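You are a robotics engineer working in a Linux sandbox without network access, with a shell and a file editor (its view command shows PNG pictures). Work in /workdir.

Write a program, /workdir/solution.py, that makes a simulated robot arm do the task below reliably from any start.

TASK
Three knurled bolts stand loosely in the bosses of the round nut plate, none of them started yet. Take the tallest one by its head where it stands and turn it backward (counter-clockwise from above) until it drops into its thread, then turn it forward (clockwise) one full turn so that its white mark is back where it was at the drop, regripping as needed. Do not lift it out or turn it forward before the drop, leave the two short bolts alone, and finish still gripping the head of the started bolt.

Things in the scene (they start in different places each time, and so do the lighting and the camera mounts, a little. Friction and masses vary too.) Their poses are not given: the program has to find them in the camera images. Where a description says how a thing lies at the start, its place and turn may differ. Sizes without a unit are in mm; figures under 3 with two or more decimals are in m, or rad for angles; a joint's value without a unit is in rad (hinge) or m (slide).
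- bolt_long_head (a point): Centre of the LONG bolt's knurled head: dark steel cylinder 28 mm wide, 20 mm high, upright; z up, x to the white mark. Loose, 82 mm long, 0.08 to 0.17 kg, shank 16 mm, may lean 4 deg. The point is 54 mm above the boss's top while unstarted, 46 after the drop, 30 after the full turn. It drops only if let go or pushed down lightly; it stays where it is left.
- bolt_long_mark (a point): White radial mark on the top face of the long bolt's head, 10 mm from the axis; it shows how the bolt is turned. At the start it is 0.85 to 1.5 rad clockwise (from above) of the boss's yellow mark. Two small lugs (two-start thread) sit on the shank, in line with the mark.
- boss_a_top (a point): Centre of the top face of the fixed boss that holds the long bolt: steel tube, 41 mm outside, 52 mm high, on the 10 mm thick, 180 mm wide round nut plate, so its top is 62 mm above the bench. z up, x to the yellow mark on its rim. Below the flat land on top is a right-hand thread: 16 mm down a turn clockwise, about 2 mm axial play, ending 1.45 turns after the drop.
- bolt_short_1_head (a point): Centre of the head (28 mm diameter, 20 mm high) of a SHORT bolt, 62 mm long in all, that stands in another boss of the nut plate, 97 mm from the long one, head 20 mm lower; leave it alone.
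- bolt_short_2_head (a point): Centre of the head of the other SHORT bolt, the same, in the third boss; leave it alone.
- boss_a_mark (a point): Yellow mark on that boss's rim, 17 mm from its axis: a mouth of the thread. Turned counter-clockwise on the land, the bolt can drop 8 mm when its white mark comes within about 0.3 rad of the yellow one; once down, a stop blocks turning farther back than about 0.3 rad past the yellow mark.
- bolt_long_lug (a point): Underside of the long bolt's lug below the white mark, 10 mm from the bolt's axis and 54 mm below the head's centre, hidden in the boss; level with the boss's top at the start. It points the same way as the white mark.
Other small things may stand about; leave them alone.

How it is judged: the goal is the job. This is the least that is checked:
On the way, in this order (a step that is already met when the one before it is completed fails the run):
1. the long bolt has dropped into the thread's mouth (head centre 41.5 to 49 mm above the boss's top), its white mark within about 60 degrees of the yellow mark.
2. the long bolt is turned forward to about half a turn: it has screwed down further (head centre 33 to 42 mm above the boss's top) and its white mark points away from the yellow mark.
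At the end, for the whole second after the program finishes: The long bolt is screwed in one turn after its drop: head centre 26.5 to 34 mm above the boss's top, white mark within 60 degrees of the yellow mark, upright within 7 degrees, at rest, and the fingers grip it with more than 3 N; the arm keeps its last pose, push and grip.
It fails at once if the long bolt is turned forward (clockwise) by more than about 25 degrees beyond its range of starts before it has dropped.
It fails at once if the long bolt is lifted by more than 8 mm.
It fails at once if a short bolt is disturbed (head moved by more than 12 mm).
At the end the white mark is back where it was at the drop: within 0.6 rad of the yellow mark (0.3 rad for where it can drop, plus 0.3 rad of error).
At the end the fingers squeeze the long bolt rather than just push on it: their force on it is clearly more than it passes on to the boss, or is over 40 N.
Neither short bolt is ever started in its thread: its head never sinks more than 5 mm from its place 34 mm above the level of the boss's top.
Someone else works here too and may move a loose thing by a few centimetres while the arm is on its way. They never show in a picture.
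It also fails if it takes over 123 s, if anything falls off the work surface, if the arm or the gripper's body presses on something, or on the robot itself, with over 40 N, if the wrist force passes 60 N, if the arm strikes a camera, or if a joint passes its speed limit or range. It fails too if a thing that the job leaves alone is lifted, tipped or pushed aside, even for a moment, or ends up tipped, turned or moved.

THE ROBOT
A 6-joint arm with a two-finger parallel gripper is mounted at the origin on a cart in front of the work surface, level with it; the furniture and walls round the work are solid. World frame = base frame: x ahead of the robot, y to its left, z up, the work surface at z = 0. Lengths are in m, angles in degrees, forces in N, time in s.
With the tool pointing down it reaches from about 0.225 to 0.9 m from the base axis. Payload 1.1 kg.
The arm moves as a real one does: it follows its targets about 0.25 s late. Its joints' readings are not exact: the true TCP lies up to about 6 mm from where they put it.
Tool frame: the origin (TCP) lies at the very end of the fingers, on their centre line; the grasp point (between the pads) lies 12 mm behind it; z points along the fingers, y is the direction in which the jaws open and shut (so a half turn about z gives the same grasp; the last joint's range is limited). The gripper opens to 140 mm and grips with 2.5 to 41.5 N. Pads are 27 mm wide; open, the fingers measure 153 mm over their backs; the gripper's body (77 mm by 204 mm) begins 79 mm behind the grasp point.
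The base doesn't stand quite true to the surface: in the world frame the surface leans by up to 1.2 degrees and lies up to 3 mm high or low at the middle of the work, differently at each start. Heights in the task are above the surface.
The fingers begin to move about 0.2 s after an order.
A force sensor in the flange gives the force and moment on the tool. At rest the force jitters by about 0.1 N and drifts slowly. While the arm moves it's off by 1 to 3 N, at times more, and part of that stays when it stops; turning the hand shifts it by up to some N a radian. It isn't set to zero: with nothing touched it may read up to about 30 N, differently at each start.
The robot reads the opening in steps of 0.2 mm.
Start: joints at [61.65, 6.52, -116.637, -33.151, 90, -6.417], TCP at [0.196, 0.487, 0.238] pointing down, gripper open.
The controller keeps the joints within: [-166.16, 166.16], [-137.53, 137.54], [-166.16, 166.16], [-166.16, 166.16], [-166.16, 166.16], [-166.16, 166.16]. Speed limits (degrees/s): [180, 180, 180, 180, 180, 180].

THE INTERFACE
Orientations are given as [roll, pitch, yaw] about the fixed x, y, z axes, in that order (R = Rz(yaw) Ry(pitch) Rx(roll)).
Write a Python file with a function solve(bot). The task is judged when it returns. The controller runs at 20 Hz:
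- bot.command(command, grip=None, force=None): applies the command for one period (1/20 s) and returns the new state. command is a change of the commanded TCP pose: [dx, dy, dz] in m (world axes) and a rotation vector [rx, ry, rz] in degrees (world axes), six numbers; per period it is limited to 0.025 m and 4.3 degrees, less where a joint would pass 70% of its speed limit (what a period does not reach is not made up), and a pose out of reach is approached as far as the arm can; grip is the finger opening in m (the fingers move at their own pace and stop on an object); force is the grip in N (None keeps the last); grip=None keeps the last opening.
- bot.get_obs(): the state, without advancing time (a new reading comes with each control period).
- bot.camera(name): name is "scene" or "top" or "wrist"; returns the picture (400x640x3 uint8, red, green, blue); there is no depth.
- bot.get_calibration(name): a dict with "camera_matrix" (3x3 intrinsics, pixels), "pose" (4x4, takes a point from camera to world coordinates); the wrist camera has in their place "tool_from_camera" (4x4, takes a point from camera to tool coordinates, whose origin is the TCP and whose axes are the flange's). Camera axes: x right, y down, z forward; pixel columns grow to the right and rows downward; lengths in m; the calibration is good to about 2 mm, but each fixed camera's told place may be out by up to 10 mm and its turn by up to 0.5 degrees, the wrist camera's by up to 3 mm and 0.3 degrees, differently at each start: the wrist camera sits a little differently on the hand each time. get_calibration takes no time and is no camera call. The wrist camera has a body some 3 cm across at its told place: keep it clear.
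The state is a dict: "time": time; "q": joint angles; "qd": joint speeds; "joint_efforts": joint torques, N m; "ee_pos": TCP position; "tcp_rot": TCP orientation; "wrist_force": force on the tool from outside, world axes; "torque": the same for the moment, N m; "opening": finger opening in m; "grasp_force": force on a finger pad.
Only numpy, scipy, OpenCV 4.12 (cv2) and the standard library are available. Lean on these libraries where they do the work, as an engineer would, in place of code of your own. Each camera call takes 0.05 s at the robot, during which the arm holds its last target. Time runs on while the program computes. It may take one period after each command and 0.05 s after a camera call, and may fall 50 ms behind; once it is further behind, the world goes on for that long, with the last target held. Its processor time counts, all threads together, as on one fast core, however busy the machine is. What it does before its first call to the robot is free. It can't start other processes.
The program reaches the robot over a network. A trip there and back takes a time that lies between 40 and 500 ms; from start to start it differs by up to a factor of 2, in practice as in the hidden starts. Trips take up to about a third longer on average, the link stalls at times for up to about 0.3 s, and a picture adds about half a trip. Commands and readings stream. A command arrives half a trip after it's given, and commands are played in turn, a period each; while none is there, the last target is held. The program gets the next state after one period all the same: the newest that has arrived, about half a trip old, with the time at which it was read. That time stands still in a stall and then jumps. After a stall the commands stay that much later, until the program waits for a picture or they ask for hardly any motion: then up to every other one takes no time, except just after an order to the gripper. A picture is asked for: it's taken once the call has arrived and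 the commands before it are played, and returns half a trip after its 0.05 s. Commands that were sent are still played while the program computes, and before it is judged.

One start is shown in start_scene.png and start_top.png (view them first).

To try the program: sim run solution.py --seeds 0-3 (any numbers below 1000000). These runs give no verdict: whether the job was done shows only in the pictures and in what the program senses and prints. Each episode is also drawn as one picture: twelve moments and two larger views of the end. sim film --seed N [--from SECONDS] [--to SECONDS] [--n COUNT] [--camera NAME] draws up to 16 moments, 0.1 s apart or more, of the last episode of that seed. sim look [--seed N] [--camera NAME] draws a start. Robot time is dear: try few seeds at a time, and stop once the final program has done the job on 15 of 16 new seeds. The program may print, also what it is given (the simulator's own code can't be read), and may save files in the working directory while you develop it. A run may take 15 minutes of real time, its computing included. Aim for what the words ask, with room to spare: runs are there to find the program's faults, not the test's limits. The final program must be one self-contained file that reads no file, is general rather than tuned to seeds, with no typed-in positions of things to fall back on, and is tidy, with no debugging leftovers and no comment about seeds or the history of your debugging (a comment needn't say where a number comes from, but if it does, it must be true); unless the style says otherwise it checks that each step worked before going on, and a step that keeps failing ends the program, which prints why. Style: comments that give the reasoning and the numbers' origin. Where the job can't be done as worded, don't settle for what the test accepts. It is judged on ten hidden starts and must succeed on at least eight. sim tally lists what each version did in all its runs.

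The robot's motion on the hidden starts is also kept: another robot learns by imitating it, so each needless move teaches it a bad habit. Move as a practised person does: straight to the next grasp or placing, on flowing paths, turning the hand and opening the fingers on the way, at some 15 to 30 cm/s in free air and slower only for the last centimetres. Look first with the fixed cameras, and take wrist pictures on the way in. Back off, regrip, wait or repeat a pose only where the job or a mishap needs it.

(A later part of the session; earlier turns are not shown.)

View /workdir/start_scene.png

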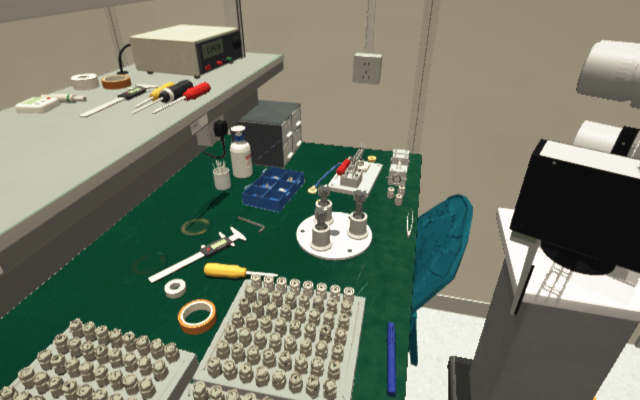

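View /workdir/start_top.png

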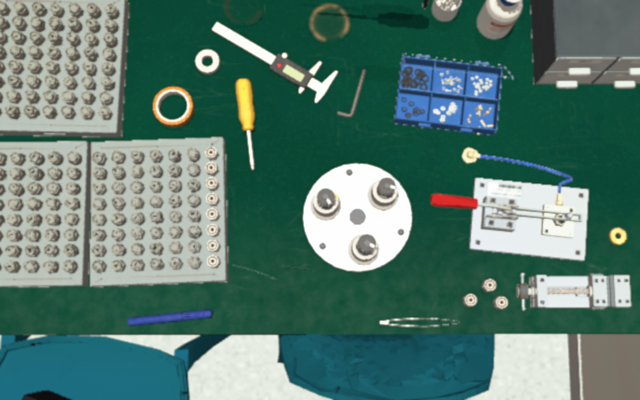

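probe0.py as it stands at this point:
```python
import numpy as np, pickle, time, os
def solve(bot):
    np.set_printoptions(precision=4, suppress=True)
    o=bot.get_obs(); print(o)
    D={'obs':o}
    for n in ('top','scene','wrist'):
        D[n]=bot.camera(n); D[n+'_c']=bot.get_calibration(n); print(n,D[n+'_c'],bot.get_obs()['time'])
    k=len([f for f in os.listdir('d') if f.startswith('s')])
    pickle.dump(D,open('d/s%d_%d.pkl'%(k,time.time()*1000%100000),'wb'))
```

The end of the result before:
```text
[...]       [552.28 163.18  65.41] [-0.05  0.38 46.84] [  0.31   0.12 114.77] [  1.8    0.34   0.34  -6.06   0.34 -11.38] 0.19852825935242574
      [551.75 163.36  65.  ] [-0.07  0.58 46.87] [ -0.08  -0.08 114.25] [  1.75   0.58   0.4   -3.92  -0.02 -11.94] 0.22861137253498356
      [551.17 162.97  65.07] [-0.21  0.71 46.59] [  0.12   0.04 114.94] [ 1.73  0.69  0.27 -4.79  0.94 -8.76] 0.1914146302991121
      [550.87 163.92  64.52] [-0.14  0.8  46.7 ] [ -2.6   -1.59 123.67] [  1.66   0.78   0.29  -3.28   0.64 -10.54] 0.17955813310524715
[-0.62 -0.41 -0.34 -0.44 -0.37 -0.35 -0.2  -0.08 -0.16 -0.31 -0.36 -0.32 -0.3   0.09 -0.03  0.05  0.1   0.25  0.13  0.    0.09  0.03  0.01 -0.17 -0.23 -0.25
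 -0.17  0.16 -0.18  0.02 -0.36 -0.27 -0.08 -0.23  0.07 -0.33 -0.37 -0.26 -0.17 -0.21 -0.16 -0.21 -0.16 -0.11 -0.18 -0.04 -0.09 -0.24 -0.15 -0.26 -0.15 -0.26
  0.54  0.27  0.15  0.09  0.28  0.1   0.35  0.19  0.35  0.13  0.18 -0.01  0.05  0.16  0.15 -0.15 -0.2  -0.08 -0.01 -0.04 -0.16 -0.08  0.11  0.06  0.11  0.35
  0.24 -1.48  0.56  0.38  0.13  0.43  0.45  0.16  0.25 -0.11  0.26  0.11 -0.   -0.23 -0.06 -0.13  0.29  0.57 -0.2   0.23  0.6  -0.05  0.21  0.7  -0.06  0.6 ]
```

```bash
cd /workdir; python3 - <<'E'
import pickle,glob,numpy as np
np.set_printoptions(precision=2,suppress=True,linewidth=160)
D=pickle.load(open(sorted(glob.glob('d/p*'))[0],'rb'))
for p,y,o in D['log'][:92:2]: print(round(o['time'],3),p*1e3,np.array(o['ee_pos'])*1e3,round(y,2),round(o['tcp_rot'][2],2),o['wrist_force'],o['opening'])
E
cat > probe0.py <<'E'
import pickle, uuid
def solve(bot):
    D={}
    for n in ('top','scene'):
        D[n]=bot.camera(n); D[n+'_c']=bot.get_calibration(n)
    f='d/s_%s.pkl'%uuid.uuid4().hex[:6]; print(f)
    pickle.dump(D,open(f,'wb'))
E
sim run probe0.py --seeds 2-14 | grep -E "^seed|pkl"
```

```text
0.95 [195.75 486.3  237.38] [195.72 486.31 237.38] 68.07 68.07 [ 2.2   3.82 -6.63] 0.13962
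1.05 [196.38 485.86 237.31] [195.72 486.31 237.37] 68.1 68.07 [ 2.15  3.89 -6.82] 0.13962
1.15 [198.6  484.33 237.07] [195.71 486.32 237.38] 68.21 68.07 [ 2.27  4.03 -6.81] 0.13962
1.25 [203.18 481.18 236.58] [195.72 486.31 237.37] 68.44 68.07 [ 2.19  4.01 -6.83] 0.13962
1.35 [210.63 476.04 235.78] [195.71 486.31 237.37] 68.81 68.07 [ 2.36  3.8  -6.65] 0.13962
1.45 [221.3  468.69 234.63] [195.73 486.31 237.38] 69.34 68.1 [ 2.04  3.99 -6.67] 0.133692
1.55 [235.32 459.04 233.13] [196.7  485.94 237.43] 70.03 68.19 [ 1.85  4.21 -6.93] 0.114192
1.65 [252.66 447.09 231.27] [199.48 484.71 237.77] 70.9 68.33 [ 2.18  4.92 -6.61] 0.09282
1.75 [273.15 432.98 229.07] [204.15 481.54 237.44] 71.91 68.55 [ 1.87  5.   -7.32] 0.07098
1.85 [296.49 416.9  226.57] [211.43 476.56 236.74] 73.07 68.9 [ 1.98  4.47 -7.11] 0.061308
1.95 [322.27 399.14 223.8 ] [221.68 469.65 235.71] 74.35 69.39 [ 2.43  4.72 -7.16] 0.060216
2.05 [350.   380.04 220.83] [234.99 460.7  234.33] 75.73 70.04 [ 2.41  4.57 -6.72] 0.06006
2.15 [379.12 359.98 217.71] [251.46 449.66 232.63] 77.18 70.86 [ 0.76  5.21 -7.21] 0.06006
2.25 [409.03 339.38 214.5 ] [270.99 436.52 230.72] 78.66 71.82 [ 1.57  4.5  -6.11] 0.06006
2.35 [439.1  318.67 211.27] [293.39 421.57 229.1 ] 80.15 72.91 [ 1.34  4.45 -7.17] 0.06006
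2.45 [468.69 298.28 208.1 ] [318.14 404.83 226.6 ] 81.62 74.13 [ 1.06  5.48 -6.83] 0.06006
2.55 [497.19 278.65 205.04] [344.19 386.11 222.81] 83.04 75.44 [ 0.93  4.38 -6.97] 0.06006
2.65 [524.01 260.17 202.16] [372.33 366.97 219.74] 84.37 76.82 [ 1.35  4.41 -6.78] 0.06006
2.75 [548.62 243.22 199.52] [401.44 347.2  216.75] 85.59 78.25 [ 1.57  5.44 -7.91] 0.06006
2.85 [570.58 228.09 197.17] [430.83 327.08 213.66] 86.68 79.69 [ 1.21  3.36 -6.11] 0.06006
2.95 [589.53 215.04 195.13] [459.9  307.04 210.57] 87.62 81.11 [ 1.31  4.48 -6.17] 0.06006
3.05 [605.22 204.23 193.45] [488.2  287.55 207.64] 88.4 82.5 [ 0.68  3.22 -5.98] 0.06006
3.15 [617.56 195.73 192.13] [515.28 269.04 205.03] 89.02 83.81 [ 1.04  4.54 -7.23] 0.06006
3.25 [626.59 189.51 191.16] [539.94 251.63 202.27] 89.46 85.03 [ 0.73  3.88 -6.37] 0.06006
3.342 [632.55 185.4  190.52] [560.41 237.11 199.96] 89.76 86.04 [ 0.62  3.27 -7.29] 0.06006
3.45 [635.87 183.12 190.16] [581.57 222.02 197.54] 89.92 87.09 [ 0.05  4.19 -5.88] 0.06006
3.55 [637.19 182.21 190.02] [597.91 210.31 195.66] 89.99 87.9 [ 0.67  3.48 -7.59] 0.06006
3.65 [637.39 182.07 190.  ] [611.05 200.86 194.11] 90.0 88.56 [-0.21  4.19 -7.26] 0.06006
3.75 [637.39 182.07 190.  ] [621.09 193.9  192.96] 90.0 89.08 [ 0.16  4.24 -7.28] 0.06006
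3.85 [637.39 182.07 190.  ] [628.2  189.17 192.19] 90.0 89.47 [ 0.35  3.95 -6.57] 0.06006
3.95 [637.39 182.07 190.  ] [632.66 186.24 191.7 ] 90.0 89.73 [-0.06  4.47 -7.01] 0.06006
4.042 [637.39 182.07 190.  ] [634.98 184.72 191.47] 90.0 89.87 [-0.01  4.53 -6.58] 0.06006
4.15 [637.39 182.07 190.  ] [636.39 183.82 191.35] 90.0 89.96 [-0.11  4.46 -6.78] 0.06006
4.733 [637.39 182.07 189.2 ] [637.71 182.79 191.1 ] 90.0 90.0 [-0.01  4.2  -6.93] 0.06006
4.833 [637.39 182.07 184.82] [637.73 182.76 191.09] 90.0 90.0 [-0.17  4.25 -6.89] 0.06006
4.933 [637.39 182.07 176.24] [637.74 182.75 191.09] 90.0 90.0 [-0.09  4.42 -6.94] 0.06006
5.033 [637.39 182.07 165.  ] [637.74 182.74 191.07] 90.0 90.0 [-0.1   4.29 -6.97] 0.06006
5.133 [637.39 182.07 153.76] [637.73 182.74 190.84] 90.0 90.0 [-0.42  4.11 -6.94] 0.06006
5.233 [637.39 182.07 145.18] [638.34 182.86 189.79] 90.0 90.0 [ 0.14  3.89 -6.17] 0.06006
5.333 [637.39 182.07 140.8 ] [638.62 182.91 185.51] 90.0 90.0 [ 0.06  4.22 -6.57] 0.06006
5.433 [637.39 182.07 140.  ] [638.28 182.85 177.44] 90.0 90.0 [ 0.11  3.92 -6.49] 0.06006
5.533 [637.39 182.07 140.  ] [637.94 182.78 167.43] 90.0 90.0 [ 0.35  3.88 -6.26] 0.06006
5.633 [637.39 182.07 140.  ] [637.67 182.73 157.55] 90.0 90.0 [-0.47  4.51 -6.7 ] 0.06006
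5.733 [637.39 182.07 140.  ] [637.5  182.7  149.81] 90.0 90.0 [ 0.75  3.79 -5.88] 0.06006
5.833 [637.39 182.07 140.  ] [637.53 182.7  145.25] 90.0 90.0 [ 0.26  4.13 -7.  ] 0.06006
5.933 [637.39 182.07 140.  ] [637.73 182.74 143.27] 90.0 90.0 [ 0.5   4.27 -6.56] 0.06006
seed 2: ran (2.5 s)
    d/s_693b07.pkl
seed 3: ran (2.68 s)
    d/s_faf056.pkl
seed 4: ran (2.88 s)
    d/s_1c78ac.pkl
seed 5: ran (2.73 s)
    d/s_f9042f.pkl
seed 6: ran (2.36 s)
    d/s_3fe56c.pkl
seed 7: ran (2.75 s)
    d/s_031e7a.pkl
seed 8: ran (2.21 s)
    d/s_8f9782.pkl
seed 9: ran (2.31 s)
    d/s_be3c87.pkl
seed 10: ran (2.28 s)
    d/s_d96e08.pkl
seed 11: ran (2.21 s)
    d/s_647509.pkl
seed 12: ran (2.53 s)
    d/s_b02d64.pkl
seed 13: ran (2.91 s)
    d/s_a82c13.pkl
seed 14: ran (2.51 s)
    d/s_57d427.pkl
```

```bash
cd /workdir; cat > solution.py <<'E'
"""Start the long bolt in its boss: turn it back until it drops, then one turn forward.

The fixed cameras find the plate and the long bolt. One wrist picture on the way in gives
the boss's axis and both marks; the finger pads in that picture correct the camera's mount.
The hand then turns about the boss's axis and sinks with the thread. The last joint spans
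less than a turn, so the forward turn takes two strokes with one regrip.

Lengths are in m and angles in rad. Angles about the boss's axis count counter-clockwise
from above, so backward is positive and forward is negative.
"""
import cv2
import numpy as np
from scipy.optimize import least_squares
from scipy.spatial.transform import Rotation

cv2.setNumThreads(1)

TURN = 2 * np.pi
UP = np.array([0.0, 0.0, 1.0])

# The parts, from the task's description. Heights are above the bench.
PLATE_R, PLATE_TOP = 0.090, 0.010
BOSS_TOP = 0.062
BOSS_CIRCLE = 0.097 / np.sqrt(3)        # three bosses, 97 mm apart
HEAD_R, HEAD_HALF, SHANK_R = 0.014, 0.010, 0.008
LONG_HEAD, SHORT_HEAD = BOSS_TOP + 0.054, BOSS_TOP + 0.034
DROP, LEAD, PLAY = 0.008, 0.016, 0.002
START_GAP = (0.85, 1.5)                 # the white mark starts this far clockwise of the yellow
MOUTH = 0.3                             # the bolt can drop this close to the yellow mark

# Details that the description leaves out, measured in wrist pictures.
RIM_R, BORE_R = 0.0200, 0.0142          # the visible edges of a boss's top face
FLANGE_R, FLANGE_TOP = 0.0258, 0.0128   # the foot of a boss
HUB_R = 0.0138                          # the dark disc in the plate's middle
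SCREW_R, SCREW_CIRCLE, SCREW_TOP = 0.0058, 0.076, 0.012
PAD_X, PAD_FACE, PAD_BACK, PAD_TIP, PAD_ROOT = 0.012, 0.0001, 0.0028, -0.002, -0.0568
BODY_ROW = 318                          # below this row the wrist camera sees the gripper

# The robot.
PERIOD = 0.05
GRASP_DEPTH = 0.012                     # from the grasp point to the TCP
WRIST_RANGE = np.radians(160)           # 6 degrees inside the last joint's limit
SPIN_RATE = np.radians(75)              # the controller cuts off at 86 degrees/s
TRAVEL_SPEED = 0.28
VIEW_HEIGHT = 0.155                     # finger ends 29 mm above the long bolt
WIDE, AJAR = 0.060, 0.042               # 16 mm a side for the approach, 7 mm for a regrip
LIGHT_GRIP, FIRM_GRIP = 10.0, 25.0      # the light grip slips before a push can grow heavy
BLOCKED, OVERLOAD = 8.0, 35.0           # N; the sensor errs by up to about 3 N in motion
TRIES = 3


class Failure(Exception):
    """A step did not work and the job cannot go on."""


def wrap(angle):
    return (angle + np.pi) % TURN - np.pi


def polar(radius, angle):
    return np.stack(np.broadcast_arrays(radius * np.cos(angle), radius * np.sin(angle), 0.0), -1)


def unit(vectors):
    return vectors / np.linalg.norm(vectors, axis=-1, keepdims=True)


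def turned(rotvec):
    return Rotation.from_rotvec(rotvec).as_matrix()


def hand_rotation(yaw, axis=UP):
    """The tool pointing down along axis, with its camera side towards yaw."""
    y = unit(np.cross(-axis, polar(1.0, yaw)))
    return np.column_stack([np.cross(y, -axis), y, -axis])


def tool_pose(state):
    pose = np.eye(4)
    pose[:3, :3] = Rotation.from_euler("xyz", state["tcp_rot"], degrees=True).as_matrix()
    pose[:3, 3] = state["ee_pos"]
    return pose


# ------------------------------------------------------------------------------------ vision

class View:
    """A picture with its camera's pose, and a mask of where the robot's own hand shows."""

    def __init__(self, image, matrix, pose, mask=None):
        self.image = np.asarray(image, np.float32)
        self.matrix, self.pose = np.asarray(matrix), np.asarray(pose)
        self.mask = np.zeros(self.image.shape[:2], np.uint8) if mask is None else mask

    def project(self, points):
        local = (points - self.pose[:3, 3]) @ self.pose[:3, :3]
        return local[..., :2] / local[..., 2:] * np.diag(self.matrix)[:2] + self.matrix[:2, 2]

    def sample(self, points):
        """Colours at a grid of world points."""
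        return cv2.remap(self.image, self.project(points).astype(np.float32), None, cv2.INTER_LINEAR)

    def unmasked(self, points):
        pixels = self.project(points)[None].astype(np.float32)
        return cv2.remap(self.mask, pixels, None, cv2.INTER_NEAREST, borderValue=1)[0] == 0

    def normals(self, points, tangents, outward):
        """Unit normals in the picture of an outline that runs along tangents."""
        pixels = self.project(points)
        along = self.project(points + 1e-4 * tangents) - pixels
        normals = unit(along[:, ::-1] * [1, -1])
        side = ((self.project(points + 1e-4 * outward) - pixels) * normals).sum(1)
        return normals * np.where(side < 0, -1, 1)[:, None]


def find_edges(grey, pixels, normals, polarity, reach):
    """The best edge within reach pixels along each normal: its offset and its contrast.

    Polarity is 1 where the inside is brighter, -1 where it is darker and 0 for either.
    """
    steps = np.arange(-reach - 1, reach + 1.01, 0.5)
    grid = (pixels[:, None] + steps[:, None] * normals[:, None]).astype(np.float32)
    profile = cv2.remap(grey, grid, None, cv2.INTER_CUBIC)
    slope = profile[:, :-2] - profile[:, 2:]
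    slope = np.where(polarity[:, None] == 0, np.abs(slope), slope * polarity[:, None])
    before, here, after, steps = slope[:, :-2], slope[:, 1:-1], slope[:, 2:], steps[2:-2]
    peaks = np.where((here >= before) & (here > after) & (here > 4), here, 0)
    # Shadow edges are often the strongest, so nearness counts for more than contrast.
    best = np.arange(len(pixels)), (np.sqrt(peaks) * np.exp(-(steps / reach) ** 2)).argmax(1)
    bend = np.minimum(before[best] - 2 * here[best] + after[best], -1e-6)
    shift = np.clip(0.25 * (before[best] - after[best]) / bend, -0.25, 0.25)
    return steps[best[1]] + shift, peaks[best]


def fit_outline(grey, project, describe, start, sigma, reaches):
    """Fit a model's outline to a picture's edges, with a prior of sigma about start.

    project(x) gives the outline's pixels and describe(x) their normals, polarity and
    visibility. Returns x and the share of the visible outline that lies on an edge.
    """
    x = start
    for reach in reaches:
        pixels = project(x)
        normals, polarity, visible = describe(x)
        offset, contrast = find_edges(grey, pixels, normals, polarity, reach)
        found = pixels + offset[:, None] * normals
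        weight = visible * np.minimum(contrast / 20, 1)

        def misses(y):
            return ((project(y) - found) * normals).sum(1)

        def residuals(y):
            # Soft at first, so that a few false edges do not pull; the prior stays quadratic.
            miss, scale = weight * misses(y), reach / 5
            return np.r_[np.sign(miss) * scale * np.sqrt(np.log1p((miss / scale) ** 2)),
                         0.5 * (y - start) / sigma]

        x = least_squares(residuals, x, x_scale=sigma, max_nfev=6).x
    return x, np.sum((weight > 0) & (np.abs(misses(x)) < 1)) / max(visible.sum(), 1)


def wrist_view(image, calibration, state):
    """The wrist picture, with the camera's mount corrected from where the dark pads show.

    The told mount is up to 3 mm out, which would make the hand circle round the bolt.
    """
    matrix, told = calibration["camera_matrix"], np.asarray(calibration["tool_from_camera"])
    half = state["opening"] / 2
    corners = np.array([[PAD_X, PAD_FACE, PAD_TIP], [PAD_X, PAD_BACK, PAD_TIP],
                        [PAD_X, PAD_BACK, PAD_ROOT], [-PAD_X, PAD_BACK, PAD_ROOT],
                        [-PAD_X, PAD_FACE, PAD_ROOT], [-PAD_X, PAD_FACE, PAD_TIP]]) + [0, half, 0]
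    sides = np.roll(corners, -1, 0) - corners
    places = [(i, u) for i, n in enumerate((1, 14, 12, 1, 14, 10)) for u in (np.arange(n) + 1) / (n + 1)]
    points = np.array([corners[i] + u * sides[i] for i, u in places])
    tangents = np.array([sides[i] for i, _ in places])
    points, tangents, outward = (np.r_[a, a * [1, -1, 1]]
                                 for a in (points, tangents, points - corners.mean(0)))
    view = View(image, matrix, told)

    def mounted(x):
        view.pose = told.copy()
        view.pose[:3, :3] = turned(x[3:]) @ told[:3, :3]
        view.pose[:3, 3] += x[:3]
        return view

    def describe(x):
        return mounted(x).normals(points, tangents, outward), -np.ones(len(points)), np.ones(len(points))

    x, support = fit_outline(view.image.max(2), lambda x: mounted(x).project(points), describe,
                             np.zeros(6), np.repeat([0.002, 0.001], 3), (9, 5, 3, 2))
    if support < 0.5:
        raise Failure("the finger pads do not show in the wrist picture")
    mounted(x)
    view.mask[BODY_ROW:] = 1
    for side in (-1, 1):
        finger = [(across, side * (half + out), along) for across in (-0.017, 0.017)
                  for out, along in ((-0.002, 0.003), (0.011, 0.003), (-0.002, -0.08), (0.035, -0.08))]
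        cv2.fillConvexPoly(view.mask, cv2.convexHull(np.int32(view.project(np.array(finger)))), 1)
    view.pose = tool_pose(state) @ view.pose
    return view


BOSSES = polar(BOSS_CIRCLE, np.arange(3) * TURN / 3)    # in the plate's frame; the first is ours


def circles(specs):
    """Points, outward directions and polarity for (centre, radius, count, polarity) circles."""
    outward = [polar(1.0, np.arange(n) * TURN / n) for _, _, n, _ in specs]
    points = [centre + radius * out for (centre, radius, _, _), out in zip(specs, outward)]
    return np.vstack(points), np.vstack(outward), np.concatenate([[p] * n for _, _, n, p in specs])


PLATE_OUTLINE = circles(
    [(PLATE_TOP * UP, PLATE_R, 112, 1), (PLATE_TOP * UP, HUB_R, 20, -1)]
    + [(-SCREW_CIRCLE * unit(boss) + SCREW_TOP * UP, SCREW_R, 10, -1) for boss in BOSSES]
    + [(boss + height * UP, radius, count, polarity) for boss in BOSSES
       for height, radius, count, polarity in ((FLANGE_TOP, FLANGE_R, 36, -1), (BOSS_TOP, RIM_R, 36, 0),
                                               (BOSS_TOP, BORE_R, 24, -1))])


class Plate:
    """The nut plate's pose: x, y, z, two tilts, and the direction of our boss from its middle."""

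    def __init__(self, pose):
        self.pose = np.array(pose, float)
        self.rotation = turned([*self.pose[3:5], 0]) @ turned(self.pose[5] * UP)
        self.axis = self.rotation[:, 2]

    def world(self, points):
        return points @ self.rotation.T + self.pose[:3]

    def on_axis(self, height):
        return self.world(BOSSES[0] + height * UP)

    def with_boss(self, index):
        return Plate(self.pose + np.r_[np.zeros(5), index * TURN / 3])

    def visible(self, view, points, heads):
        """Which points (plate frame) no boss, bolt or finger hides. Heads are height ranges."""
        rays = (view.pose[:3, 3] - self.pose[:3]) @ self.rotation - points
        seen = view.unmasked(self.world(points))
        for boss, (low, high) in zip(BOSSES, heads):
            nearest = ((boss - points) * rays)[:, :2].sum(1) / (rays[:, :2] ** 2).sum(1)
            for radius, bottom, top in ((RIM_R - 3e-4, PLATE_TOP, BOSS_TOP - 5e-4),
                                        (SHANK_R + 0.002, BOSS_TOP, low),
                                        (HEAD_R + 0.001, low - HEAD_HALF, high + HEAD_HALF - 5e-4)):
                enter, leave = (np.array([[bottom], [top]]) - points[:, 2]) / rays[:, 2]
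                closest = points + np.clip(nearest, np.maximum(enter, 0), leave)[:, None] * rays
                seen &= (leave <= 0) | (np.linalg.norm((closest - boss)[:, :2], axis=1) > radius)
        return seen


ANY_HEADS = [(SHORT_HEAD, LONG_HEAD)] * 3


def find_disc(view, near, reach):
    """The middle of the plate within reach of near: a colourless disc on the green bench."""
    cell, margin = 0.002, 52
    span = np.arange(-round(reach / cell) - margin, round(reach / cell) + margin + 1) * cell
    grid = np.stack(np.broadcast_arrays(near[0] + span[:, None], near[1] + span, PLATE_TOP), -1)
    colour = view.sample(grid)
    # A ratio of channels is the same in light and in shadow.
    pale = np.clip((colour[..., 0] / (colour[..., 1] + 5) - 0.55) / 0.3, 0, 1)
    radius = np.hypot(*np.mgrid[-margin:margin + 1, -margin:margin + 1]) * cell
    inside, outside = (np.abs(radius - PLATE_R + side) < 0.0045 for side in (0.0055, -0.0055))
    ring = inside / inside.sum() - outside / outside.sum()
    core = np.s_[margin:-margin, margin:-margin]
    score = cv2.filter2D(pale, -1, ring.astype(np.float32))[core]
    if score.max() < 0.3:
        raise Failure("the nut plate is not in the picture")
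    return grid[core][np.unravel_index(score.argmax(), score.shape)][:2]


def find_bosses(view, middle):
    """The direction of one boss from the plate's middle: the plate is darkest where they stand."""
    angles = np.radians(np.arange(0, 120, 2))
    patch = circles([(SHORT_HEAD * UP, radius, 12, 0) for radius in (0.004, 0.008, 0.012)])[0]
    heads = (BOSSES[:, None] + patch).reshape(-1, 3)
    grid = np.array([Plate([*middle, 0, 0, 0, angle]).world(heads) for angle in angles])
    return angles[view.sample(grid)[..., 1].mean(1).argmin()]


def fit_plate(view, guess, heads, reaches):
    points, outward, polarity = PLATE_OUTLINE

    def describe(x):
        plate = Plate(x)
        out = outward @ plate.rotation.T
        normals = view.normals(plate.world(points), np.cross(plate.axis, out), out)
        return normals, polarity, plate.visible(view, points, heads)

    # The red channel has the most contrast against the green bench.
    x, support = fit_outline(view.image[..., 0].copy(), lambda x: view.project(Plate(x).world(points)),
                             describe, guess.pose, np.array([0.03, 0.03, 0.015, 0.02, 0.02, 0.3]), reaches)
    if support < 0.5:
        raise Failure("the nut plate's outline does not match the picture")
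    return Plate(x)


def head_outline(view, plate, centre, radius=HEAD_R):
    """The silhouette of a head (centre in the plate's frame): world points and their normals."""
    eye = (view.pose[:3, 3] - plate.pose[:3]) @ plate.rotation
    away = np.arctan2(*(centre - eye)[1::-1])
    arc, flanks = np.linspace(-1.5, 1.5, 21), np.repeat([-np.pi / 2, np.pi / 2], 6)
    out = polar(1.0, away + np.r_[arc, flanks])
    heights = np.r_[np.ones(len(arc)), np.tile(np.linspace(-0.8, 0.8, 6), 2)] * HEAD_HALF
    tangents = np.r_[np.cross(UP, out[:len(arc)]), np.tile(UP, (len(flanks), 1))]
    points = plate.world(centre + radius * out + heights[:, None] * UP)
    return points, view.normals(points, tangents @ plate.rotation.T, out @ plate.rotation.T)


def head_evidence(view, plate, height):
    """How much of a head's silhouette shows at this height over our boss, from 0 to 1."""
    points, normals = head_outline(view, plate, BOSSES[0] + height * UP)
    leans = np.r_[np.zeros((1, 3)), polar(0.0015, np.arange(6) * TURN / 6)]
    pixels = view.project(points + leans[:, None])
    inner, outer = (cv2.remap(view.image, (pixels + side * normals).astype(np.float32), None,
                              cv2.INTER_LINEAR) for side in (-1.0, 1.0))
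    contrast = np.minimum(np.abs(inner - outer).max(2) / 30, 1)
    # Whatever lies behind it, the head itself is colourless.
    steel = inner.min(2) > 0.7 * inner.max(2)
    return (contrast * steel * view.unmasked(points)).mean(1).max()


def tallness(view, plate):
    """For each boss, how much better a long bolt explains the picture than a short one."""
    return np.array([head_evidence(view, plate.with_boss(i), LONG_HEAD)
                     - head_evidence(view, plate.with_boss(i), SHORT_HEAD) for i in range(3)])


def fit_head(view, plate, height, lean_sigma, height_sigma):
    """The centre of our bolt's head in the plate's frame, and how well its outline matched."""
    def describe(x):
        points, normals = head_outline(view, plate, x[:3], x[3])
        return normals, np.zeros(len(points)), view.unmasked(points)

    # The radius is free because the knurl's ribs show against some backgrounds only.
    start = np.r_[BOSSES[0] + height * UP, HEAD_R]
    x, support = fit_outline(view.image[..., 0].copy(),
                             lambda x: view.project(head_outline(view, plate, x[:3], x[3])[0]), describe,
                             start, np.array([lean_sigma, lean_sigma, height_sigma, 0.001]), (5, 3, 2))
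    return x[:3], support


def white_mark(view, plate, head):
    """The white mark's angle in the plate's frame, or None: a spoke brighter than both its sides."""
    angles = np.radians(np.arange(360))
    spokes = head + HEAD_HALF * UP + polar(np.linspace(0.007, 0.012, 6), angles[:, None])
    aside = polar(1.0, angles[:, None] + np.pi / 2)
    left, *middle, right = (np.log(view.sample(plate.world(spokes + shift * aside)).mean(2) + 5)
                            for shift in (-0.004, -0.001, 0.0, 0.001, 0.004))
    # A shadow's edge is brighter than one side only, and so does not count.
    ridge = np.median(np.mean(middle, 0) - np.maximum(left, right), axis=1)
    if ridge.max() < 0.15:
        return None
    offsets = wrap(angles - angles[ridge.argmax()])
    weights = np.maximum(ridge - ridge.max() / 2, 0) * (np.abs(offsets) < 0.4)
    return angles[ridge.argmax()] + np.average(offsets, weights=weights)


def yellow_mark(view, plate, heads):
    """The yellow mark's angle in the plate's frame, or None unless the whole mark shows."""
    angles = np.radians(np.arange(360))
    rim = BOSSES[0] + BOSS_TOP * UP + polar(np.linspace(0.0155, 0.0185, 4), angles[:, None])
    colour = view.sample(plate.world(rim))
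    yellow = ((colour[..., :2].min(2) - colour[..., 2]) / (colour.max(2) + 10)).mean(1)
    if yellow.max() < 0.4:
        return None
    offsets = wrap(angles - angles[yellow.argmax()])
    weights = np.maximum(yellow - yellow.max() / 2, 0) * (np.abs(offsets) < 0.5)
    if not plate.visible(view, rim[weights > 0, 2], heads).all():
        return None
    return angles[yellow.argmax()] + np.average(offsets, weights=weights)


def survey(top, scene):
    """From the fixed cameras: the plate with the long bolt's boss first, and the white mark."""
    camera, forward = top.pose[:3, 3], top.pose[:3, 2]
    middle = find_disc(top, camera - forward * camera[2] / forward[2], 0.3)
    plate = fit_plate(top, Plate([*middle, 0, 0, 0, find_bosses(top, middle)]), ANY_HEADS, (3, 2, 1.5))
    # The cameras' told poses disagree by centimetres, so the plate is fitted in each picture.
    guess = Plate([*find_disc(scene, middle, 0.05), 0, 0, 0, plate.pose[5]])
    side_on = fit_plate(scene, guess, ANY_HEADS, (3, 2, 1.5))
    plate = plate.with_boss(np.argmax(tallness(scene, side_on) + tallness(top, plate)))
    return plate, white_mark(top, plate, fit_head(top, plate, LONG_HEAD, 0.001, 0.001)[0])


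# ------------------------------------------------------------------------------------ motion

def smooth(u):
    """Minimum-jerk progress from 0 to 1; its peak rate is 1.875."""
    u = np.clip(u, 0, 1)
    return u ** 3 * (10 - 15 * u + 6 * u * u)


def cruise(duration, ramp):
    """Progress per period at a steady rate between smooth ramps; it takes duration + ramp."""
    flat = np.ones(max(int(np.ceil(duration / PERIOD)), 1))
    rate = np.convolve(flat, np.hanning(round(ramp / PERIOD) + 2)[1:-1])
    return np.cumsum(rate) / rate.sum()


class Arm:
    """Keeps the commanded pose, since the robot takes changes of it and answers late."""

    def __init__(self, bot):
        self.bot = bot
        self.state = bot.get_obs()
        self.adopt_reading()
        self.tare()

    def adopt_reading(self):
        pose = tool_pose(self.state)
        self.position, self.rotation = pose[:3, 3], pose[:3, :3]

    def tare(self):
        self.zero = tool_pose(self.state)[:3, :3].T @ self.state["wrist_force"]

    def force(self):
        """The contact force in world axes. The sensor's offset turns with the hand."""
        return self.state["wrist_force"] - tool_pose(self.state)[:3, :3] @ self.zero

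    def yaw(self):
        return np.arctan2(self.rotation[1, 0], self.rotation[0, 0])

    def wrist(self):
        return np.radians(self.state["q"][5])

    def step(self, position, rotation, **fingers):
        turn = Rotation.from_matrix(rotation @ self.rotation.T).as_rotvec(degrees=True)
        self.state = self.bot.command([*(position - self.position), *turn], **fingers)
        self.position, self.rotation = position, rotation
        if np.linalg.norm(self.force()) > OVERLOAD:
            self.bot.command([0] * 6, grip=AJAR)
            raise Failure("the force on the hand passed %.0f N, so it let go" % OVERLOAD)

    def hold(self, **fingers):
        self.step(self.position, self.rotation, **fingers)

    def wait(self, done, limit):
        """Hold still until done(); False if that takes over limit seconds."""
        for _ in range(round(limit / PERIOD)):
            if done():
                return True
            self.hold()
        return done()

    def settle(self):
        """Wait until the readings, which lag by up to a second, show that the arm has arrived."""
        def arrived():
            pose = tool_pose(self.state)
            turn = Rotation.from_matrix(pose[:3, :3] @ self.rotation.T).magnitude()
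            return (np.linalg.norm(pose[:3, 3] - self.position) < 0.003 and turn < 0.01
                    and np.abs(self.state["qd"]).max() < 1.5)

        if not self.wait(arrived, 3.0):
            raise Failure("the arm did not reach its target")

    def glide(self, position, rotation, speed, across=1.0, **fingers):
        """One smooth move. With across below 1 the sideways part ends that much earlier."""
        origin, facing = self.position, self.rotation
        shift = position - origin
        turn = Rotation.from_matrix(rotation @ facing.T).as_rotvec()
        duration = max(np.linalg.norm(shift) / speed, np.linalg.norm(turn) / SPIN_RATE, 0.1)
        for u in cruise(duration, 0.6):
            sideways = 1 - (1 - u) ** (1 / across)
            self.step(origin + shift * [sideways, sideways, u], turned(u * turn) @ facing, **fingers)
            fingers = {}

    def spin(self, angle, rise=0.0):
        """Turn about the tool's own axis, rising along it in proportion."""
        axis, origin, facing = -self.rotation[:, 2], self.position, self.rotation
        for u in cruise(abs(angle) / SPIN_RATE, 0.4):
            self.step(origin + u * rise * axis, turned(u * angle * axis) @ facing)

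    def look(self):
        image = self.bot.camera("wrist")
        self.state = self.bot.get_obs()
        return wrist_view(image, self.bot.get_calibration("wrist"), self.state)


# --------------------------------------------------------------------------------------- job

def fixed_view(bot, name):
    calibration = bot.get_calibration(name)
    return View(bot.camera(name), calibration["camera_matrix"], calibration["pose"])


def heads_at(height):
    return [(height, height), (SHORT_HEAD, SHORT_HEAD), (SHORT_HEAD, SHORT_HEAD)]


def grasp_yaw(plate, white):
    """The hand's yaw for the first grip.

    It leaves just room for the longest backward turn, so that the first forward stroke is
    long and the regrip short, unless the head would then hide the yellow mark from the camera.
    """
    x, y, _ = plate.on_axis(0)
    # The hand sits 59 mm to the left of the arm's plane (from the start pose).
    yaw = np.arctan2(y, x) - np.arcsin(0.059 / np.hypot(x, y)) + WRIST_RANGE - START_GAP[1]
    if white is None:
        return yaw
    yellow = wrap(plate.pose[5] + white + np.mean(START_GAP))
    return yellow + np.clip(yaw - yellow, -1.5, 1.5)


def approach(arm, plate, white):
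    """Stop once above the long bolt and measure. Returns the plate and both marks' angles."""
    for _ in range(TRIES):
        above = np.r_[plate.on_axis(LONG_HEAD)[:2], VIEW_HEIGHT]
        arm.glide(above, hand_rotation(grasp_yaw(plate, white)), TRAVEL_SPEED, grip=WIDE)
        arm.settle()
        view = arm.look()
        arm.adopt_reading()
        arm.tare()
        guess = Plate([*find_disc(view, plate.pose, 0.07), 0, 0, 0, plate.pose[5]])
        plate = fit_plate(view, guess, heads_at(LONG_HEAD), (7, 5, 3, 2, 1.5))
        if tallness(view, plate)[0] < 0:
            plate, white = plate.with_boss(1 + np.argmax(tallness(view, plate)[1:])), None
            continue
        head, support = fit_head(view, plate, LONG_HEAD, 0.002, 0.0005)
        white, yellow = white_mark(view, plate, head), yellow_mark(view, plate, heads_at(LONG_HEAD))
        if support > 0.4 and white is not None and yellow is not None:
            if abs(wrap(yellow - white) - np.mean(START_GAP)) < np.ptp(START_GAP) / 2 + 0.15:
                return plate, white, yellow
    raise Failure("the long bolt and its marks could not be made out")


def grip(arm, force):
    arm.hold(grip=0.0, force=force)
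    if not arm.wait(lambda: arm.state["grasp_force"] > 0.7 * force, 3.0) or not holding(arm):
        raise Failure("the fingers did not close on the bolt's head")


def holding(arm):
    return abs(arm.state["opening"] - 2 * HEAD_R) < 0.004 and arm.state["grasp_force"] > 3


def release(arm):
    arm.hold(grip=AJAR)
    if not arm.wait(lambda: arm.state["opening"] > 2 * HEAD_R + 0.004, 3.0):
        raise Failure("the fingers did not open")


def inspect(arm, plate, height):
    """A wrist picture of the bolt, expected at height: its head's height and its mark's angle."""
    view = arm.look()
    plate = fit_plate(view, plate, heads_at(height), (3, 2, 1.5))
    head, support = fit_head(view, plate, height, 0.0005, 0.005)
    white = white_mark(view, plate, head)
    print('inspect', plate.on_axis(BOSS_TOP), np.degrees(plate.pose[3:]), (head-BOSSES[0])*1e3, height, support, np.degrees(white))
    return head[2], white


def start_bolt(bot):
    arm = Arm(bot)
    plate, white = survey(fixed_view(bot, "top"), fixed_view(bot, "scene"))
    print(plate.pose, white)
    plate, white, yellow = approach(arm, plate, white)
    print(plate.on_axis(BOSS_TOP), np.degrees(plate.pose[3:]), np.degrees([white, yellow]))
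    arm.glide(plate.on_axis(LONG_HEAD - GRASP_DEPTH), hand_rotation(arm.yaw(), plate.axis), 0.12, across=0.4)
    arm.settle()
    arm.tare()
    grip(arm, LIGHT_GRIP)
    arm.spin(wrap(yellow - white))
    arm.glide(arm.position - (DROP - PLAY / 4) * plate.axis, arm.rotation, 0.02)
    arm.settle()
    print('drop', arm.force())
    if arm.force()[2] > BLOCKED:
        raise Failure("no drop")
    inspect(arm, plate, LONG_HEAD - DROP)
    arm.hold(grip=0.0, force=FIRM_GRIP)
    first = WRIST_RANGE - arm.wrist()
    arm.spin(-first, -LEAD * first / TURN)
    arm.settle()
    release(arm)
    inspect(arm, plate, LONG_HEAD - DROP - LEAD * first / TURN)
    rest = TURN - first
    arm.spin(rest)
    arm.settle()
    grip(arm, FIRM_GRIP)
    arm.spin(-rest, -LEAD * rest / TURN)
    arm.settle()
    inspect(arm, plate, LONG_HEAD - DROP - LEAD)


def solve(bot):
    try:
        start_bolt(bot)
    except Failure as failure:
        print("Stopped:", failure)
E
cat > t4.py <<'E'
import solution as S, pickle,glob,time,numpy as np,cv2,sys
from solution import *
np.set_printoptions(precision=2,suppress=True,linewidth=160)
of=S.fit_outline; sup=[]
def fo(*a):
    r=of(*a); sup.append(r[1]); return r
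S.fit_outline=fo
ot=S.tallness; tl=[]
def tt(v,p):
    r=ot(v,p); tl.append((v,p,r)); return r
S.tallness=tt
out=[]
for f in sorted(glob.glob(sys.argv[1])):
    D=pickle.load(open(f,'rb')); V=[View(D[n],D[n+'_c']['camera_matrix'],D[n+'_c']['pose']) for n in('top','scene')]
    sup.clear(); tl.clear(); t=time.time()
    try: p,w=survey(*V)
    except Failure as e: print(f,e,sup); continue
    print(f,round(time.time()-t,2),p.pose[:3]*1e3,np.degrees(p.pose[3:]),None if w is None else round(np.degrees(wrap(w+p.pose[5]))),np.array(sup),tl[0][2],tl[1][2])
    k=np.argmax(tl[0][2]+tl[1][2]); o=[]
    for v,pp,_ in tl:
        pp=pp.with_boss(k); u=v.project(pp.world(.05*UP)).astype(int)-60
        im=cv2.resize(v.image[u[1]:u[1]+120,u[0]:u[0]+120,::-1].astype(np.uint8),None,fx=2.6,fy=2.6,interpolation=cv2.INTER_CUBIC)
        pts=list(head_outline(v,pp,BOSSES[0]+LONG_HEAD*UP)[0])
        if w is not None: pts.append(pp.world(BOSSES[0]+.126*UP+polar(.02,w)))
        for q in v.project(np.array(pts)): cv2.circle(im,np.int32((q-u+.5)*2.6),1,(0,0,255),-1)
        o.append(im)
    out.append(cv2.hconcat(o))
while len(out)%3: out.append(out[0]*0)
cv2.imwrite('z.png',cv2.vconcat([cv2.hconcat(out[i:i+3]) for i in range(0,len(out),3)]))
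E
python3 t4.py 'd/s*'
```

View /workdir/z.png

```text
d/s0_21140.pkl 0.09 [615.   129.15  13.44] [ 0.95 -0.02 69.89] -113 [0.95 0.94 0.85] [ 0.38 -0.88 -0.86] [ 0.06 -0.04 -0.12]
d/s1_21601.pkl 0.08 [501.77 138.65  -0.73] [-0.26  1.07 46.3 ] -40 [0.96 0.82 0.42] [ 0.59 -0.85 -0.36] [ 0.06 -0.06 -0.01]
d/s_031e7a.pkl 0.08 [577.85  78.12   7.06] [  0.79  -1.09 211.93] -81 [0.97 0.97 1.  ] [-0.51  0.53 -0.9 ] [-0.04  0.05 -0.14]
d/s_1c78ac.pkl 0.08 [527.3  140.28   1.29] [  0.25   0.47 316.3 ] -121 [0.97 0.97 1.  ] [-0.07 -0.91  0.53] [0. 0. 0.]
d/s_3fe56c.pkl 0.08 [585.59 149.61   8.73] [ -0.15   0.64 107.28] -81 [0.96 0.97 1.  ] [ 0.57 -0.91 -0.91] [ 0.02 -0.   -0.14]
d/s_57d427.pkl 0.07 [509.22 162.52   2.64] [ -0.35  -0.72 157.46] 0 [0.97 0.91 0.97] [-0.88  0.57 -0.57] [0.06 0.04 0.02]
d/s_647509.pkl 0.07 [581.71  81.28   2.06] [ -0.55   0.05 191.43] -150 [0.97 0.87 1.  ] [-0.47  0.53 -0.91] [-0.38  0.   -0.19]
d/s_693b07.pkl 0.07 [507.05  46.81   9.13] [ 0.95 -0.35 77.85] -143 [0.98 0.89 0.97] [ 0.22 -0.76 -0.32] [ 0.   -0.01 -0.06]
d/s_8f9782.pkl 0.07 [522.25  80.76  11.1 ] [ -0.05   0.31 149.58] -27 [0.96 0.93 0.97] [-0.88  0.4  -0.51] [-0.18  0.03 -0.15]
d/s_a82c13.pkl 0.08 [641.92 119.94   6.23] [  0.39   0.26 335.24] -114 [0.98 0.99 0.97] [-0.53 -0.47  0.6 ] [-0.32 -0.09  0.21]
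d/s_b02d64.pkl 0.08 [570.64 136.93   7.82] [ -0.54  -1.23 326.57] -123 [0.95 0.96 0.85] [-0.53 -0.91  0.59] [-0.28  0.    0.07]
d/s_be3c87.pkl 0.08 [575.69 101.97   8.28] [-0.54  0.49 28.38] -19 [0.96 0.97 0.97] [ 0.59 -0.58 -0.68] [ 0.03 -0.   -0.23]
d/s_d96e08.pkl 0.07 [593.86  50.49  -0.16] [ 0.62  0.65 83.64] -61 [0.96 0.87 0.91] [ 0.43 -0.37 -0.92] [ 0.09 -0.02 -0.2 ]
d/s_f9042f.pkl 0.07 [511.02  97.72  -0.17] [ 0.67  0.03 97.54] -115 [0.97 0.98 1.  ] [ 0.61 -0.54 -0.62] [ 0.   -0.02 -0.14]
d/s_faf056.pkl 0.07 [481.43 162.05   1.34] [  0.1   -0.74 248.56] -94 [0.98 0.95 0.91] [-0.88 -0.    0.54] [-0.1  -0.03 -0.03]
```

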